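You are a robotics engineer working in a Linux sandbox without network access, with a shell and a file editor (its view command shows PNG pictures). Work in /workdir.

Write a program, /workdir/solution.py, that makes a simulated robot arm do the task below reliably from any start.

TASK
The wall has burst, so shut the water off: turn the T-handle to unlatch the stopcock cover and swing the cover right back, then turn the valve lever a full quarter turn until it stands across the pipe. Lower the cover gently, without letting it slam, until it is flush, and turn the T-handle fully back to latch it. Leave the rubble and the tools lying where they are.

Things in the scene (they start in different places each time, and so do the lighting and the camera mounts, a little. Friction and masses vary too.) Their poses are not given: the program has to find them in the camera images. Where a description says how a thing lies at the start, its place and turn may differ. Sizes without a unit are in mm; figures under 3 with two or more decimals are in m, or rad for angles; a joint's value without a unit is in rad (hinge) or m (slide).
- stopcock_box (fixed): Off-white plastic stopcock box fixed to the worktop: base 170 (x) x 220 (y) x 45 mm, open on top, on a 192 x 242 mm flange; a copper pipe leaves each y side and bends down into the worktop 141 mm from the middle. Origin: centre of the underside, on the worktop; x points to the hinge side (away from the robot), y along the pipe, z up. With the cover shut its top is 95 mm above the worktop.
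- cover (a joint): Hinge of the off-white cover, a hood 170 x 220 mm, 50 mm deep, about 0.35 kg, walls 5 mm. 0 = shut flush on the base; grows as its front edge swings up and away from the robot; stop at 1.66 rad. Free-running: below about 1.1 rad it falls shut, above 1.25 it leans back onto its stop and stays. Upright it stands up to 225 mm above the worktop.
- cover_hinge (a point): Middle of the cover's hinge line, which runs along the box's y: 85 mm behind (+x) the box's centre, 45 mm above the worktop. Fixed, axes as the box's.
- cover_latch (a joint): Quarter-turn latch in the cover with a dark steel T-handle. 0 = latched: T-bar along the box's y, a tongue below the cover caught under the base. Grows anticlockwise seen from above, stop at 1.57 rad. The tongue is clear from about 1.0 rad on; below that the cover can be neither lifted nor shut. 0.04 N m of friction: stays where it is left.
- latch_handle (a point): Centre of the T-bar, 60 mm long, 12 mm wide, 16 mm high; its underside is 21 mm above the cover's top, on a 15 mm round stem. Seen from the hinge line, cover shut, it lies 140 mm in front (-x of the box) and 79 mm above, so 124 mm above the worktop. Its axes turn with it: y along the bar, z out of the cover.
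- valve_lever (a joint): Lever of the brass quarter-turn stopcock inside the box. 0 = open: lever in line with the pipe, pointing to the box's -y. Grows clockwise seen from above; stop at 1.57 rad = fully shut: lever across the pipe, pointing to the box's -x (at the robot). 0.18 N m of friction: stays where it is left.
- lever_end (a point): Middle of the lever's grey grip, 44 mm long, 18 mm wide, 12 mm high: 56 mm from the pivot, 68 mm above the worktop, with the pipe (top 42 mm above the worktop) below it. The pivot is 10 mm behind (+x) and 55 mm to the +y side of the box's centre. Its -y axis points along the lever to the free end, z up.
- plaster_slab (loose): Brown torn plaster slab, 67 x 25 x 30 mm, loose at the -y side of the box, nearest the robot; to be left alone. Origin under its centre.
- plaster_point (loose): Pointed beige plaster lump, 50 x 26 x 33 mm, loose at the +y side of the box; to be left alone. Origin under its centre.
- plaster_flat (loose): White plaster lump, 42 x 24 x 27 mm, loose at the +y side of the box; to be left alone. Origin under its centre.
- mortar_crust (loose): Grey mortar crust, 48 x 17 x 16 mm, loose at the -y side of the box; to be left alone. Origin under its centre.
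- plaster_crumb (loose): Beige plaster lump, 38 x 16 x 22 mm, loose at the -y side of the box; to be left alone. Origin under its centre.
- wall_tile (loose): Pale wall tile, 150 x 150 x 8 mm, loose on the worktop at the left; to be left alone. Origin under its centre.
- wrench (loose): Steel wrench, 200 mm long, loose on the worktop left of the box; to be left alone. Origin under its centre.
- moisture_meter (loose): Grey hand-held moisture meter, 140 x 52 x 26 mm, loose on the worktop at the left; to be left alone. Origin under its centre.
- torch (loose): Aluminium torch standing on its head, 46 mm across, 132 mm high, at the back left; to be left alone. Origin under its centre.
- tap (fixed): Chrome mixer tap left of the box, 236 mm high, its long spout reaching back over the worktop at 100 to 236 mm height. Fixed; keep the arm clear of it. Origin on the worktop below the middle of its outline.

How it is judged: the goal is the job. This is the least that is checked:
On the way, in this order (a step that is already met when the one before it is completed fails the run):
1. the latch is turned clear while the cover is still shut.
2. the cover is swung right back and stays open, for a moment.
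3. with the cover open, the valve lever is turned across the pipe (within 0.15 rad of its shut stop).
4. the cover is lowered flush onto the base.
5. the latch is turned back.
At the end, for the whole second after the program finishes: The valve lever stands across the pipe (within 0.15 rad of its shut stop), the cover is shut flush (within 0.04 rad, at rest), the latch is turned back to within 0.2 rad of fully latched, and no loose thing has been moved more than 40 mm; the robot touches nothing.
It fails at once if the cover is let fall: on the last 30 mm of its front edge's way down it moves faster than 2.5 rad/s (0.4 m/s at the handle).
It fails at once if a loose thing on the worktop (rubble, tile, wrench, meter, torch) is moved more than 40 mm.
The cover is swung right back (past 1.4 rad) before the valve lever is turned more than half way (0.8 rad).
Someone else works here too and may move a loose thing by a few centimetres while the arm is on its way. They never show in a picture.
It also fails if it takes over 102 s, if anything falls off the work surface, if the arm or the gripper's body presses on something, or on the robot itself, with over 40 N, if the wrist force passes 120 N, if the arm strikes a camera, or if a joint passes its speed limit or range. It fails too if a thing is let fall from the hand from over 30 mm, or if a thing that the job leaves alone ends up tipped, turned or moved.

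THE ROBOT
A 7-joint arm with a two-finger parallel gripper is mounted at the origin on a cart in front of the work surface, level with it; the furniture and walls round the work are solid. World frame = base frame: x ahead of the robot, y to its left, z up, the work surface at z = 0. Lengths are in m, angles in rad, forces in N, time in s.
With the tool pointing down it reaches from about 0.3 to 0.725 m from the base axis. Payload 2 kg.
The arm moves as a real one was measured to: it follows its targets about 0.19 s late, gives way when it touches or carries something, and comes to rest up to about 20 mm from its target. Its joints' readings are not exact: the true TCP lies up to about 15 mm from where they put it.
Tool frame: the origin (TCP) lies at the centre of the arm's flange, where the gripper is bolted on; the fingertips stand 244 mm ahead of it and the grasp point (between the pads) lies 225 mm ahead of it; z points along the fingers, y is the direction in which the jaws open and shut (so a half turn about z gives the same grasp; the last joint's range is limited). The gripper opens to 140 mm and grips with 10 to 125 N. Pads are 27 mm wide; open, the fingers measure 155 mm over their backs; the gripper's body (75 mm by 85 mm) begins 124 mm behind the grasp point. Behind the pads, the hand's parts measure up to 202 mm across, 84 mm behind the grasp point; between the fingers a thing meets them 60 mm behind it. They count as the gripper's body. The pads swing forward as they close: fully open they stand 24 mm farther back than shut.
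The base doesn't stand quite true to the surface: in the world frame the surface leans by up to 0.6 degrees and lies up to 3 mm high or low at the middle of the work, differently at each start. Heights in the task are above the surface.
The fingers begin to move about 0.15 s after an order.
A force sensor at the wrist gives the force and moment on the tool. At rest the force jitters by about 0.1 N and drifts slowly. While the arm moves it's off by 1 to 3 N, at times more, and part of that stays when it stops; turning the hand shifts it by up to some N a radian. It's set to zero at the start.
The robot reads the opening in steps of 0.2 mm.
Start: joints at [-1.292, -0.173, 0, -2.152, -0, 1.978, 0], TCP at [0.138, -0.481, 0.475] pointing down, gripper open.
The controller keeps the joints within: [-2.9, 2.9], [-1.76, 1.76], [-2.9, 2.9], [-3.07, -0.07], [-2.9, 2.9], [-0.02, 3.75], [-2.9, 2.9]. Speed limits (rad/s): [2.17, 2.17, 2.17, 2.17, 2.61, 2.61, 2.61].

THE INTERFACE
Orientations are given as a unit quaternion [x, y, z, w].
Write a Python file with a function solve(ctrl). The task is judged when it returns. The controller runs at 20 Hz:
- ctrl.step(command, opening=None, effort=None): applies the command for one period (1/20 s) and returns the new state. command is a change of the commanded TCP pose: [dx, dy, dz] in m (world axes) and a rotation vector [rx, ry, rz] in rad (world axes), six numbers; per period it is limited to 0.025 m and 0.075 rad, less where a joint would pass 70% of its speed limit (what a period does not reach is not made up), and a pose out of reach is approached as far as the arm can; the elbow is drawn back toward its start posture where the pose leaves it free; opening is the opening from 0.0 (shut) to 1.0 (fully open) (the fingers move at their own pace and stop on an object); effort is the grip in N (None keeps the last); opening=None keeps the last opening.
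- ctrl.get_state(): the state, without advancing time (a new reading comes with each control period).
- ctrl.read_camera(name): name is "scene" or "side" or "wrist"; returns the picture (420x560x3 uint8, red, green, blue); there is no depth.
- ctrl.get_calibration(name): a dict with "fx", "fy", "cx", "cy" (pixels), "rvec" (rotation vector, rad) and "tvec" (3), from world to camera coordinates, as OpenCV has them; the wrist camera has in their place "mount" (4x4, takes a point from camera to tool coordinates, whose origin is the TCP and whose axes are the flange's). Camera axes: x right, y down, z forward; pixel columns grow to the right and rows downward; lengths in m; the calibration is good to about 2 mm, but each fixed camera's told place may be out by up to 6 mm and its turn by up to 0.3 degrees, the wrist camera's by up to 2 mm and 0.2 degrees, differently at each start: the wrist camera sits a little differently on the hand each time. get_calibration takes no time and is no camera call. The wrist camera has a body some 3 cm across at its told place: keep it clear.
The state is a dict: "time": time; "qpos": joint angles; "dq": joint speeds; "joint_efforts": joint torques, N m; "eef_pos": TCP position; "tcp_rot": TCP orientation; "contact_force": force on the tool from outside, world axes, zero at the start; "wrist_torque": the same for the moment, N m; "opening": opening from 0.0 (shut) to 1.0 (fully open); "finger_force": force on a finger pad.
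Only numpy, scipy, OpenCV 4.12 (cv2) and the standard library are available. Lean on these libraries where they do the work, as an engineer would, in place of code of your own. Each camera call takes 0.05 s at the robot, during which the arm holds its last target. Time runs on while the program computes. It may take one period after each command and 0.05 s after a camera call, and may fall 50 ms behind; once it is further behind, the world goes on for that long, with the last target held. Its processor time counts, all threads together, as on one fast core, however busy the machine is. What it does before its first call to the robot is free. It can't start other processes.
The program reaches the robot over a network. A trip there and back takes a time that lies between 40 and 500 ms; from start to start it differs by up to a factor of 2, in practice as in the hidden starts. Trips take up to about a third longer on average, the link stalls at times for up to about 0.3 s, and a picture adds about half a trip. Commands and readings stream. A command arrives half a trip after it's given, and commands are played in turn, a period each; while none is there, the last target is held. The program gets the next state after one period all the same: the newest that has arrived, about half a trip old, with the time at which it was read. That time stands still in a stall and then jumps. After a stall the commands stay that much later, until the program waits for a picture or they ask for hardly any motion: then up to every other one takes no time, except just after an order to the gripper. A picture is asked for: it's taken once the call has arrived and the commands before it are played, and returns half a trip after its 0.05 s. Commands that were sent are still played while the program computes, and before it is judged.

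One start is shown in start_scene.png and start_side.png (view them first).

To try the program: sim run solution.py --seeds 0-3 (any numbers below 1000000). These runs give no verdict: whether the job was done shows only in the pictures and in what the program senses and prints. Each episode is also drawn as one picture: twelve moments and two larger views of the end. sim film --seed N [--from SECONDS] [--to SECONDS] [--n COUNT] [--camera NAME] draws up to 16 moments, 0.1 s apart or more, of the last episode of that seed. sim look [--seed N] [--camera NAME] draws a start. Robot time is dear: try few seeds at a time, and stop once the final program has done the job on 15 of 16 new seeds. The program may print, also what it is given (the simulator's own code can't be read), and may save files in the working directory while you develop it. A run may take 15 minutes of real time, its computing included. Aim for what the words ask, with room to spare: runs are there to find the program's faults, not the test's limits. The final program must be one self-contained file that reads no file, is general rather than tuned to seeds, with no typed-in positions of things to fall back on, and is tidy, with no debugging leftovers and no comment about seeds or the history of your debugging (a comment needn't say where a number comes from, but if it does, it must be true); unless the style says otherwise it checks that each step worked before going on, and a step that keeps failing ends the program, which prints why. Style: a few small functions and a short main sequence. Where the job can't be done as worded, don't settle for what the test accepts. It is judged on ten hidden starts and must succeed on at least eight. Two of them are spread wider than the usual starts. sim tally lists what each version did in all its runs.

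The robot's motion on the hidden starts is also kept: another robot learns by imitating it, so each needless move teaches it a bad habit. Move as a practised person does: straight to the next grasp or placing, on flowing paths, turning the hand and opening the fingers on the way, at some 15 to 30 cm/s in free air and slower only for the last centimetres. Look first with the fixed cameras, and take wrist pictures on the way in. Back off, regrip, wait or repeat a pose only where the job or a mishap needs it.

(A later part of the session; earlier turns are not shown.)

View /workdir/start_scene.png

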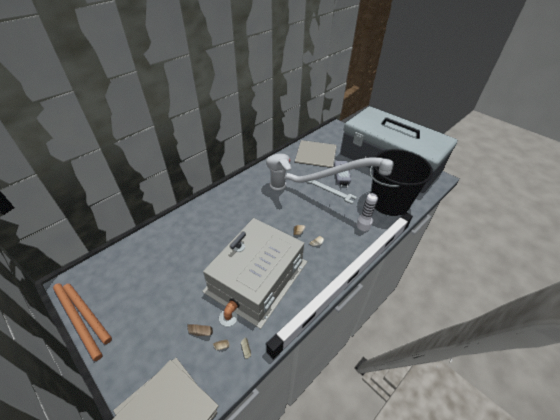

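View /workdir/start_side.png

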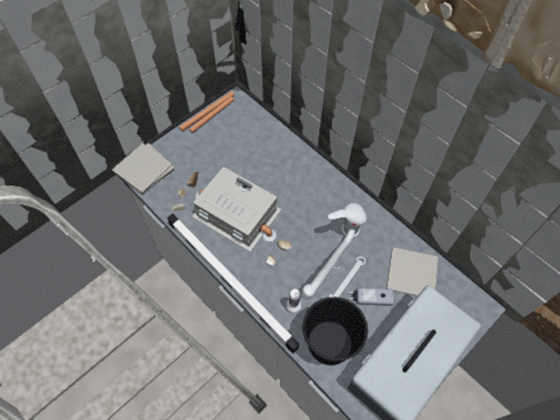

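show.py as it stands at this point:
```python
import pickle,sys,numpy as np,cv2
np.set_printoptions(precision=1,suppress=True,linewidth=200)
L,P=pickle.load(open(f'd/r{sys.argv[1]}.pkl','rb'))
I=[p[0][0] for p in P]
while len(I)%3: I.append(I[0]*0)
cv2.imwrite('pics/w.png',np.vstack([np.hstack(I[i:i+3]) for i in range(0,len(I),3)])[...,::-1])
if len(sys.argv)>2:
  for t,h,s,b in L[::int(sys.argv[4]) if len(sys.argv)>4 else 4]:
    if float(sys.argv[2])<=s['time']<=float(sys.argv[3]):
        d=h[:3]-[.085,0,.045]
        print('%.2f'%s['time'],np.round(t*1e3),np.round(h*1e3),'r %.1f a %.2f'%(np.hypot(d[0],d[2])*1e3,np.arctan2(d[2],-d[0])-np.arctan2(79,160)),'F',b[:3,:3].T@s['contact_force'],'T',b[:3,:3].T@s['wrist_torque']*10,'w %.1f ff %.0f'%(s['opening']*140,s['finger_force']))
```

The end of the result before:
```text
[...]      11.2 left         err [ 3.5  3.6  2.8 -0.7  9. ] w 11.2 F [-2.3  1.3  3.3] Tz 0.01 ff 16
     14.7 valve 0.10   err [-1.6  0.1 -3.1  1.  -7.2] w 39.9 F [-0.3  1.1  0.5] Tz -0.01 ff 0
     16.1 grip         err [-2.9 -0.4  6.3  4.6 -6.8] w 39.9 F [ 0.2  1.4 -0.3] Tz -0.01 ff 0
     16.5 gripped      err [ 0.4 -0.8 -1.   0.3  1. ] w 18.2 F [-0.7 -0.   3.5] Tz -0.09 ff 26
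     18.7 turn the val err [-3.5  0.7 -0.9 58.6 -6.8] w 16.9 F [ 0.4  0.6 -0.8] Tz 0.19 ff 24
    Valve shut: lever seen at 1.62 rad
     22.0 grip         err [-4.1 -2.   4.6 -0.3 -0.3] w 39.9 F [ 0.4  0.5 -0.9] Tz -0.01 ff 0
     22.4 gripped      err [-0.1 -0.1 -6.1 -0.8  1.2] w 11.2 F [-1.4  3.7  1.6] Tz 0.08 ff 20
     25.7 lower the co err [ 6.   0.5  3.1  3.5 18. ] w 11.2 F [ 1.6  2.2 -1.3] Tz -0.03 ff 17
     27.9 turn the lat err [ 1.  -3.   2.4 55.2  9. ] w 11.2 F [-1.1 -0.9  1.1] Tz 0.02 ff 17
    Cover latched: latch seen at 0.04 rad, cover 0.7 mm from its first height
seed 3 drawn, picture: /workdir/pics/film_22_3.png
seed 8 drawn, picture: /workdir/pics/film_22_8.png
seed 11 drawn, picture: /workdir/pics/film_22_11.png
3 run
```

```bash
cd /workdir; python3 show.py 11 10.4 12.2 2 | cut -c1-150;echo; python3 show.py 11 18.3 23 2 | cut -c1-150; echo; python3 show.py 11 24.8 29 2 | cut -c1-150
```

View /workdir/pics/film_22_11.png

```text
10.43 [169.   0. 204.   0. 270.] [121.   3. 224.  -2. 230.] r 182.4 a 1.31 F [-0.4  1.5  2.6] T [ 0.7  8.  -0.4] w 11.2 ff 16
10.53 [174.   0. 202.   0. 276.] [137.   3. 220.  -2. 247.] r 182.9 a 1.40 F [1.  1.9 2.6] T [ 1.   6.3 -0.3] w 11.2 ff 16
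10.62 [177.   0. 200.   0. 279.] [152.   3. 216.  -1. 262.] r 183.4 a 1.48 F [0.5 1.2 3.1] T [ 1.2  4.7 -0.1] w 11.2 ff 16
10.72 [178.   0. 199.   0. 280.] [164.   3. 211.  -1. 274.] r 183.8 a 1.55 F [1.1 1.2 2.1] T [ 1.2  3.4 -0.1] w 11.2 ff 16
10.82 [178.   0. 199.   0. 280.] [172.   3. 207.  -1. 282.] r 184.1 a 1.60 F [1.3 1.8 2.3] T [ 1.3  2.7 -0. ] w 11.2 ff 16
10.91 [178.   0. 199.   0. 280.] [177.   4. 204.  -1. 287.] r 184.2 a 1.64 F [1.4 1.7 1.8] T [ 1.1  2.6 -0.1] w 11.2 ff 16
11.03 [178.   0. 199.   0. 280.] [181.   4. 202.  -1. 289.] r 184.3 a 1.66 F [1.5 1.3 2. ] T [ 1.2  3.2 -0.1] w 11.2 ff 16
11.12 [178.   0. 199.   0. 280.] [182.   4. 202.  -1. 289.] r 184.4 a 1.66 F [-2.2  1.1  3.2] T [ 0.9 14.3  0.1] w 11.2 ff 16
11.22 [178.   0. 199.   0. 280.] [182.   4. 202.  -1. 289.] r 184.4 a 1.66 F [-2.3  1.1  3.5] T [ 1.  13.6 -0. ] w 11.2 ff 16
11.32 [178.   0. 199.   0. 280.] [182.   4. 202.  -1. 289.] r 184.4 a 1.66 F [-2.1  1.2  3.5] T [ 1.2 13.3  0.1] w 11.2 ff 16
11.43 [178.   0. 199.   0. 280.] [182.   4. 202.  -1. 289.] r 184.4 a 1.66 F [-2.1  1.2  3.7] T [ 1.1 13.2  0. ] w 11.2 ff 16
11.52 [178.   0. 199.   0. 280.] [182.   4. 202.  -1. 289.] r 184.3 a 1.66 F [0.6 0.5 0.7] T [-0.1  5.6  0.1] w 17.1 ff 0
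11.62 [178.  -0. 199.   0. 280.] [181.   2. 201.  -2. 287.] r 183.2 a 1.67 F [0.6 0.2 0.4] T [-0.9  5.6 -0. ] w 39.7 ff 0
11.72 [178.  -0. 200.   0. 280.] [181.   1. 200.  -4. 286.] r 182.2 a 1.67 F [0.5 0.3 0.3] T [-0.9  5.9 -0. ] w 39.9 ff 0
11.82 [178.  -0. 203.   1. 280.] [181.   1. 199.  -4. 285.] r 181.8 a 1.67 F [0.4 0.3 0.3] T [-0.9  5.7 -0. ] w 39.9 ff 0
11.93 [178.  -0. 211.   5. 280.] [181.   1. 199.  -4. 285.] r 181.8 a 1.67 F [0.4 0.4 0.5] T [-0.8  5.7 -0. ] w 39.9 ff 0
12.03 [175.  -0. 225.  26. 280.] [181.   1. 199.  -4. 285.] r 181.9 a 1.67 F [0.3 0.4 0.6] T [-0.7  6.  -0. ] w 39.9 ff 0
12.12 [168.  -0. 242.  92. 280.] [182.   1. 200.  -4. 286.] r 182.8 a 1.67 F [0.4 0.6 0.2] T [-0.9  5.9 -0. ] w 39.9 ff 0

18.36 [-46.  55.  68.  -8. 280.] [-48.  45.  67. 233. 271.] r 134.6 a -0.30 F [ 0.9 -0.5 -0.9] T [-4.9  8.2  1.3] w 16.9 ff 24
18.45 [-46.  56.  68. -21. 280.] [-49.  50.  67. 154. 272.] r 135.5 a -0.30 F [-0.1  0.3 -2.6] T [-3.2  8.2  1.8] w 16.9 ff 24
18.57 [-46.  56.  68. -25. 280.] [-49.  55.  67.  77. 273.] r 136.1 a -0.30 F [ 0.2  0.4 -1.2] T [-3.7  8.2  1.6] w 16.9 ff 24
18.67 [-46.  56.  68. -25. 280.] [-49.  57.  67.  34. 273.] r 136.3 a -0.30 F [ 0.4  0.6 -0.8] T [-4.2  8.2  1.9] w 16.9 ff 24
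18.76 [-46.  56.  68. -25. 280.] [-50.  58.  67.  11. 274.] r 136.3 a -0.30 F [0.  1.7 0.5] T [-2.6  8.6  2.9] w 16.9 ff 24
18.86 [-46.  56.  68. -25. 280.] [-50.  59.  67.   0. 274.] r 136.4 a -0.30 F [ 0.2  2.2 -0.1] T [-0.6  8.9  3.9] w 16.9 ff 25
18.96 [-46.  56.  68. -25. 280.] [-50.  59.  67.  -3. 274.] r 136.4 a -0.30 F [-0.1  3.  -0.4] T [2.6 9.3 5.4] w 16.9 ff 25
19.07 [-46.  56.  68. -25. 280.] [-48.  59.  68. -12. 278.] r 135.3 a -0.29 F [0.3 0.2 0.4] T [-0.5  5.4 -0.1] w 36.9 ff 0
19.17 [-46.  56.  68. -25. 280.] [-47.  59.  69. -18. 281.] r 134.5 a -0.28 F [0.3 0.5 0.4] T [-0.4  5.5  0. ] w 39.9 ff 0
19.25 [-46.  56.  68. -25. 280.] [-47.  59.  69. -21. 282.] r 134.3 a -0.28 F [0.5 0.3 0.2] T [-0.5  5.7  0. ] w 39.9 ff 0
19.65 [-46.  56.  68. -25. 280.] [-47.  56.  69. -25. 282.] r 133.9 a -0.28 F [0.6 0.4 0.4] T [-0.5  5.7 -0. ] w 39.9 ff 0
19.75 [-46.  56.  70. -25. 280.] [-47.  56.  69. -25. 282.] r 133.9 a -0.28 F [0.4 0.2 0.3] T [-0.5  5.7 -0.1] w 39.9 ff 0
19.85 [-46.  56.  75. -25. 280.] [-47.  56.  69. -25. 282.] r 133.9 a -0.28 F [0.4 0.2 0.4] T [-0.4  5.7  0. ] w 39.9 ff 0
19.94 [-46.  56.  86. -25. 280.] [-47.  56.  69. -25. 282.] r 133.9 a -0.28 F [0.5 0.2 0.1] T [-0.5  5.9  0.1] w 39.9 ff 0
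20.05 [-45.  56. 102. -25. 280.] [-46.  56.  70. -25. 284.] r 133.8 a -0.27 F [0.4 0.1 0.1] T [-0.4  5.7  0. ] w 39.9 ff 0
20.14 [-44.  56. 123. -25. 280.] [-47.  56.  73. -25. 283.] r 134.9 a -0.25 F [ 0.1  0.4 -0.8] T [-0.5  6.2 -0. ] w 39.9 ff 0
20.23 [-41.  55. 148. -24. 280.] [-47.  56.  78. -25. 280.] r 136.0 a -0.21 F [ 0.1  0.5 -0.7] T [-0.5  6.6  0. ] w 39.9 ff 0
20.33 [-37.  54. 174. -24. 280.] [-45.  55.  90. -25. 278.] r 137.3 a -0.12 F [-0.1  0.1 -0.9] T [-0.3  6.   0. ] w 39.9 ff 0
20.44 [-30.  53. 199. -23. 281.] [-41.  54. 110. -25. 277.] r 142.0 a 0.02 F [ 0.3  0.1 -0.8] T [-0.2  5.9  0.1] w 39.9 ff 0
20.54 [-21.  51. 224. -22. 281.] [-38.  53. 134. -25. 278.] r 151.4 a 0.17 F [-0.2  0.8 -0.6] T [-0.3  5.8  0. ] w 39.9 ff 0
20.63 [ -7.  47. 247. -21. 282.] [-34.  52. 158. -25. 281.] r 164.6 a 0.30 F [ 0.8 -0.3 -0.6] T [-0.2  5.8  0. ] w 39.9 ff 0
20.74 [ 10.  43. 266. -19. 282.] [-29.  51. 189. -24. 286.] r 183.9 a 0.44 F [ 0.3  0.5 -0.6] T [-0.1  6.   0. ] w 39.9 ff 0
20.84 [ 33.  38. 279. -17. 283.] [-23.  49. 217. -24. 291.] r 202.7 a 0.55 F [-0.3 -0.1  1.1] T [-0.2  6.   0. ] w 39.9 ff 0
20.95 [ 58.  32. 285. -14. 284.] [-14.  47. 243. -22. 296.] r 221.3 a 0.65 F [-0.9  0.5  0.7] T [-0.2  6.5  0.1] w 39.9 ff 0
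21.05 [ 84.  26. 285. -11. 285.] [ -1.  44. 264. -20. 301.] r 235.5 a 0.74 F [-1.4  0.6  0.9] T [-0.2  6.8  0.2] w 39.9 ff 0
21.15 [110.  20. 281.  -8. 286.] [ 16.  39. 281. -17. 305.] r 245.8 a 0.83 F [-0.3 -0.2  2.3] T [-0.2  6.7  0.1] w 39.9 ff 0
21.23 [135.  14. 274.  -6. 287.] [ 35.  35. 290. -16. 309.] r 250.4 a 0.91 F [-0.8  0.4  2. ] T [-0.4  6.6  0.1] w 39.9 ff 0
21.35 [157.   9. 262.  -3. 288.] [ 66.  29. 295. -13. 318.] r 250.7 a 1.04 F [-0.1 -0.   1.4] T [-0.6  6.   0. ] w 39.9 ff 0
21.45 [171.   6. 244.  -2. 289.] [ 92.  23. 292. -10. 318.] r 246.7 a 1.14 F [0.3 0.  1.7] T [-0.6  5.9  0. ] w 39.9 ff 0
21.55 [179.   4. 227.  -1. 289.] [118.  17. 284.  -7. 314.] r 240.9 a 1.25 F [0.2 0.1 1. ] T [-0.6  5.4  0. ] w 39.9 ff 0
21.64 [181.   4. 214.  -1. 289.] [139.  11. 272.  -5. 307.] r 233.7 a 1.34 F [0.5 0.2 1. ] T [-0.8  5.  -0.1] w 39.9 ff 0
21.74 [182.   4. 206.  -1. 289.] [158.   6. 256.  -3. 300.] r 222.9 a 1.44 F [ 1.3 -0.2  1.7] T [-1.   4.3 -0.1] w 39.9 ff 0
21.85 [182.   4. 203.  -1. 289.] [171.   3. 233.  -2. 296.] r 206.5 a 1.54 F [ 0.8 -0.8  0.8] T [-1.1  4.6 -0.2] w 39.9 ff 0
21.95 [182.   4. 202.  -1. 289.] [176.   2. 213.  -1. 290.] r 190.9 a 1.61 F [ 0.2  0.3 -0.7] T [-0.9  5.8 -0.1] w 39.9 ff 0
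22.04 [182.   4. 202.  -1. 289.] [179.   2. 201.  -1. 287.] r 182.2 a 1.65 F [ 0.6  0.6 -0.8] T [-0.5  5.8 -0. ] w 39.9 ff 0
22.14 [182.   4. 202.  -1. 289.] [180.   2. 196.  -0. 287.] r 178.5 a 1.68 F [ 0.7  0.1 -0.5] T [-0.7  5.8 -0. ] w 39.9 ff 0
22.24 [182.   4. 202.  -1. 289.] [181.   2. 196.  -0. 288.] r 178.5 a 1.68 F [0.5 0.2 0.6] T [-0.6  5.5 -0. ] w 39.9 ff 0
22.34 [182.   4. 202.  -1. 289.] [181.   2. 196.   0. 290.] r 179.0 a 1.68 F [0.4 0.3 0.3] T [-0.7  5.7 -0. ] w 34.0 ff 0
22.44 [182.   4. 202.  -1. 289.] [182.   4. 196.  -1. 290.] r 179.2 a 1.68 F [-1.4  3.7  1.6] T [ 3.7 11.8  0.8] w 11.2 ff 20
22.55 [182.   4. 202.  -1. 289.] [182.   4. 196.   3. 290.] r 179.4 a 1.68 F [-1.4  1.7 -0.1] T [ 0.7 12.3  0.8] w 11.2 ff 20
22.63 [181.   4. 203.  -1. 288.] [182.   4. 196.   3. 290.] r 179.4 a 1.68 F [-1.5  2.   0.3] T [ 2.8 11.7  1.3] w 11.2 ff 20
22.75 [179.   4. 204.  -1. 286.] [182.   4. 196.   3. 290.] r 179.4 a 1.68 F [-1.3  1.9 -0.1] T [ 2.2 12.2  1.1] w 11.2 ff 20
22.85 [174.   4. 206.  -1. 281.] [182.   4. 196.   3. 290.] r 179.4 a 1.68 F [-1.2  2.   0.2] T [ 1.8 12.2  1.1] w 11.2 ff 20
22.95 [167.   3. 210.  -1. 273.] [182.   4. 196.   3. 290.] r 179.4 a 1.68 F [-1.3  2.   0. ] T [ 1.7 12.1  1. ] w 11.2 ff 20

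24.85 [-51.   1. 163.  -0.  44.] [-12.   1. 190.   2.  91.] r 174.7 a 0.52 F [ 1.3  0.7 -1.8] T [ 2.4 -4.6 -0.4] w 11.2 ff 19
24.94 [-59.   0. 153.  -0.  32.] [-22.   1. 184.   2.  81.] r 174.8 a 0.46 F [ 1.9  1.6 -1.7] T [ 2.7 -5.3 -0.2] w 11.2 ff 19
25.04 [-66.   0. 143.  -0.  21.] [-31.   1. 176.   2.  72.] r 175.0 a 0.39 F [ 2.7  1.4 -0.9] T [ 3.  -6.7 -0.2] w 11.2 ff 20
25.14 [-71.   0. 134.  -0.  11.] [-39.   1. 169.   3.  64.] r 175.2 a 0.32 F [ 2.5  1.3 -0.7] T [ 3.4 -8.6 -0.3] w 11.2 ff 19
25.23 [-75.   0. 128.  -0.   4.] [-48.   1. 160.   3.  52.] r 175.5 a 0.25 F [ 2.   2.  -0.5] T [ 3.7 -5.6 -0.4] w 11.2 ff 16
25.34 [-77.  -0. 123.   0.  -1.] [-57.   0. 148.   3.  39.] r 175.7 a 0.17 F [ 1.8  1.2 -2.1] T [ 3.6 -6.3 -0.4] w 11.2 ff 16
25.44 [-79.  -0. 121.   0.  -3.] [-64.   0. 139.   3.  31.] r 175.9 a 0.11 F [ 2.5  1.5 -2.8] T [ 3.4 -9.4 -0.2] w 11.2 ff 16
25.54 [-79.  -0. 120.   0.  -4.] [-68.   0. 132.   3.  25.] r 176.1 a 0.06 F [ 1.7  1.4 -1.6] T [ 3.  -8.5 -0.3] w 11.2 ff 17
25.64 [-79.  -0. 120.   0.  -4.] [-72.   0. 125.   3.  18.] r 176.1 a 0.02 F [ 2.3  1.8 -1.7] T [ 3.  -6.3 -0.3] w 11.2 ff 17
25.74 [-79.   0. 120.  -0.  -4.] [-73.   0. 123.   3.  14.] r 176.1 a -0.00 F [-1.6  2.2  1.2] T [ 4.8  5.9 -0.1] w 11.2 ff 17
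25.85 [-79.   0. 120.  -4.  -4.] [-73.   0. 123.   3.  13.] r 176.2 a -0.00 F [-0.2  2.1  5.1] T [ 4.9  1.5 -0.3] w 11.2 ff 18
25.95 [-79.   0. 120. -18.  -4.] [-73.   0. 123.   4.  13.] r 176.2 a -0.00 F [0.1 2.1 4.6] T [ 4.6  1.6 -0.2] w 11.2 ff 18
26.05 [-79.   1. 120. -50.  -4.] [-73.   0. 123.   4.  13.] r 176.2 a -0.00 F [0.  1.9 4.7] T [ 4.5  1.6 -0.4] w 11.2 ff 18
26.14 [ -79.    2.  120. -107.   -4.] [-73.   0. 123.   3.  13.] r 176.2 a -0.00 F [-0.   2.1  4.8] T [ 4.7  1.7 -0.3] w 11.2 ff 18
26.25 [ -79.    4.  120. -189.   -4.] [-73.   0. 123.  -6.  13.] r 176.2 a -0.00 F [-0.4  2.9  4.3] T [8.3 1.6 0.9] w 11.2 ff 18
26.35 [ -78.    6.  120. -289.   -4.] [-73.   1. 123. -32.  13.] r 176.2 a -0.00 F [0.2 2.9 4.2] T [8.2 1.6 1. ] w 11.2 ff 18
26.44 [ -77.    9.  120. -399.   -4.] [-73.   2. 123. -74.  13.] r 176.2 a -0.00 F [0.7 1.6 3.5] T [ 3.5 -0.2  0.8] w 11.2 ff 17
26.55 [ -76.   11.  120. -513.   -4.] [ -73.    3.  123. -148.   13.] r 176.1 a -0.00 F [2.5 0.6 1.2] T [ 1.  -8.   0.7] w 11.2 ff 17
26.64 [ -75.   13.  120. -627.   -4.] [ -73.    5.  123. -229.   14.] r 175.9 a -0.00 F [ 3.1 -0.   1.2] T [ -0.9 -10.1   0.6] w 11.2 ff 17
26.74 [ -73.   15.  120. -741.   -4.] [ -72.    7.  123. -330.   15.] r 175.4 a 0.00 F [3.1 0.  0.7] T [-0.9 -7.2  0.6] w 11.2 ff 17
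26.85 [ -71.   17.  120. -855.   -4.] [ -71.    9.  123. -448.   15.] r 174.6 a 0.00 F [ 0.1 -0.2  1.6] T [-1.  -0.8  0.5] w 11.2 ff 17
26.93 [ -69.   18.  120. -969.   -4.] [ -70.   10.  123. -541.   15.] r 173.8 a 0.01 F [ 0.2 -0.1  1.2] T [-0.8  0.1  0.4] w 11.2 ff 17
27.04 [  -67.    19.   120. -1083.    -4.] [ -69.   12.  123. -664.   15.] r 172.8 a 0.01 F [ 0.3 -0.7  1.1] T [-0.7 -1.6  0.4] w 11.2 ff 17
27.14 [  -65.    20.   120. -1197.    -4.] [ -68.   14.  123. -777.   14.] r 171.6 a 0.01 F [ 0.8 -1.1  0.9] T [-0.6 -3.4  0.4] w 11.2 ff 17
27.25 [  -63.    21.   120. -1307.    -4.] [ -66.   15.  123. -901.   12.] r 170.1 a 0.02 F [ 0.8 -0.9  0.6] T [-0.5 -3.3  0.5] w 11.2 ff 17
27.35 [  -61.    22.   120. -1407.    -4.] [  -65.    16.   123. -1015.    11.] r 168.6 a 0.02 F [-0.1 -0.7  0.3] T [-0.7 -3.2  0.5] w 11.2 ff 17
27.45 [  -59.    22.   120. -1488.    -4.] [  -63.    17.   123. -1128.    10.] r 166.9 a 0.03 F [ 0.2 -0.3  0.4] T [-0.7 -3.   0.4] w 11.2 ff 17
27.55 [  -57.    22.   120. -1545.    -4.] [  -61.    18.   123. -1240.     9.] r 165.3 a 0.03 F [-0.5 -1.   0.2] T [-0.9 -2.9  0.3] w 11.2 ff 17
27.65 [  -57.    22.   120. -1578.    -4.] [  -59.    19.   123. -1343.     8.] r 163.7 a 0.04 F [-0.6 -1.5  0.9] T [-1.1 -2.8  0.3] w 11.2 ff 17
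27.75 [  -56.    22.   120. -1592.    -4.] [  -57.    19.   123. -1431.     7.] r 162.3 a 0.04 F [-1.5 -0.6  1.2] T [-1.  -2.3  0.2] w 11.2 ff 17
27.85 [  -56.    22.   120. -1596.    -4.] [  -56.    19.   123. -1498.     6.] r 161.2 a 0.05 F [-0.8 -1.   1.3] T [-1.1 -2.2  0.3] w 11.2 ff 17
27.94 [  -56.    22.   120. -1596.    -4.] [  -55.    19.   123. -1541.     5.] r 160.6 a 0.05 F [-1.1 -0.9  1.1] T [-2.2 -2.2  0.2] w 11.2 ff 17
28.03 [  -56.    22.   120. -1596.    -4.] [  -55.    19.   123. -1566.     4.] r 160.2 a 0.05 F [-1.2 -1.2  1.3] T [-3.  -2.2  0.3] w 11.2 ff 17
28.13 [  -56.    22.   120. -1596.    -4.] [  -55.    19.   123. -1578.     4.] r 160.1 a 0.05 F [-1.1 -1.5  1.7] T [-4.5 -1.7  2.1] w 11.2 ff 18
28.24 [  -56.    22.   120. -1596.    -4.] [  -55.    19.   123. -1580.     3.] r 160.1 a 0.05 F [-1.  -1.8  1.7] T [-5.2 -1.8  2.6] w 11.2 ff 18
28.35 [  -56.    22.   120. -1596.    -4.] [  -56.    19.   122. -1585.     0.] r 160.5 a 0.04 F [-0.3  0.   0.5] T [ 0.5 -0.7 -0.1] w 31.5 ff 0
28.44 [  -56.    22.   121. -1596.    -4.] [  -56.    19.   121. -1588.    -2.] r 160.3 a 0.04 F [-0.4  0.3  0.1] T [ 0.7 -0.7 -0.1] w 39.9 ff 0
28.54 [  -56.    22.   122. -1596.    -4.] [  -56.    19.   121. -1589.    -3.] r 160.1 a 0.03 F [-0.5  0.7  0.5] T [ 0.7 -0.8 -0.1] w 39.9 ff 0
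28.64 [  -56.    22.   126. -1596.    -4.] [  -56.    19.   120. -1590.    -3.] r 160.0 a 0.03 F [-0.6  0.2  0.3] T [ 0.5 -0.9 -0.1] w 39.9 ff 0
28.75 [  -56.    22.   134. -1596.    -4.] [  -56.    19.   121. -1590.    -3.] r 159.9 a 0.03 F [-0.7  0.3  0.3] T [ 0.8 -0.9 -0.1] w 39.9 ff 0
28.84 [  -56.    22.   146. -1596.    -4.] [  -56.    19.   121. -1590.    -4.] r 160.0 a 0.04 F [-0.6  0.1  0.5] T [ 0.7 -0.8  0. ] w 39.9 ff 0
28.95 [  -56.    22.   160. -1596.    -4.] [  -56.    19.   123. -1590.    -5.] r 160.7 a 0.05 F [-0.1 -0.1 -0.5] T [ 0.7 -1.2 -0.1] w 39.9 ff 0
[ WARN:0@0.053] global loadsave.cpp:1063 imwrite_ Unsupported depth image for selected encoder is fallbacked to CV_8U.
[ WARN:0@0.060] global loadsave.cpp:1063 imwrite_ Unsupported depth image for selected encoder is fallbacked to CV_8U.
[ WARN:0@0.035] global loadsave.cpp:1063 imwrite_ Unsupported depth image for selected encoder is fallbacked to CV_8U.
```

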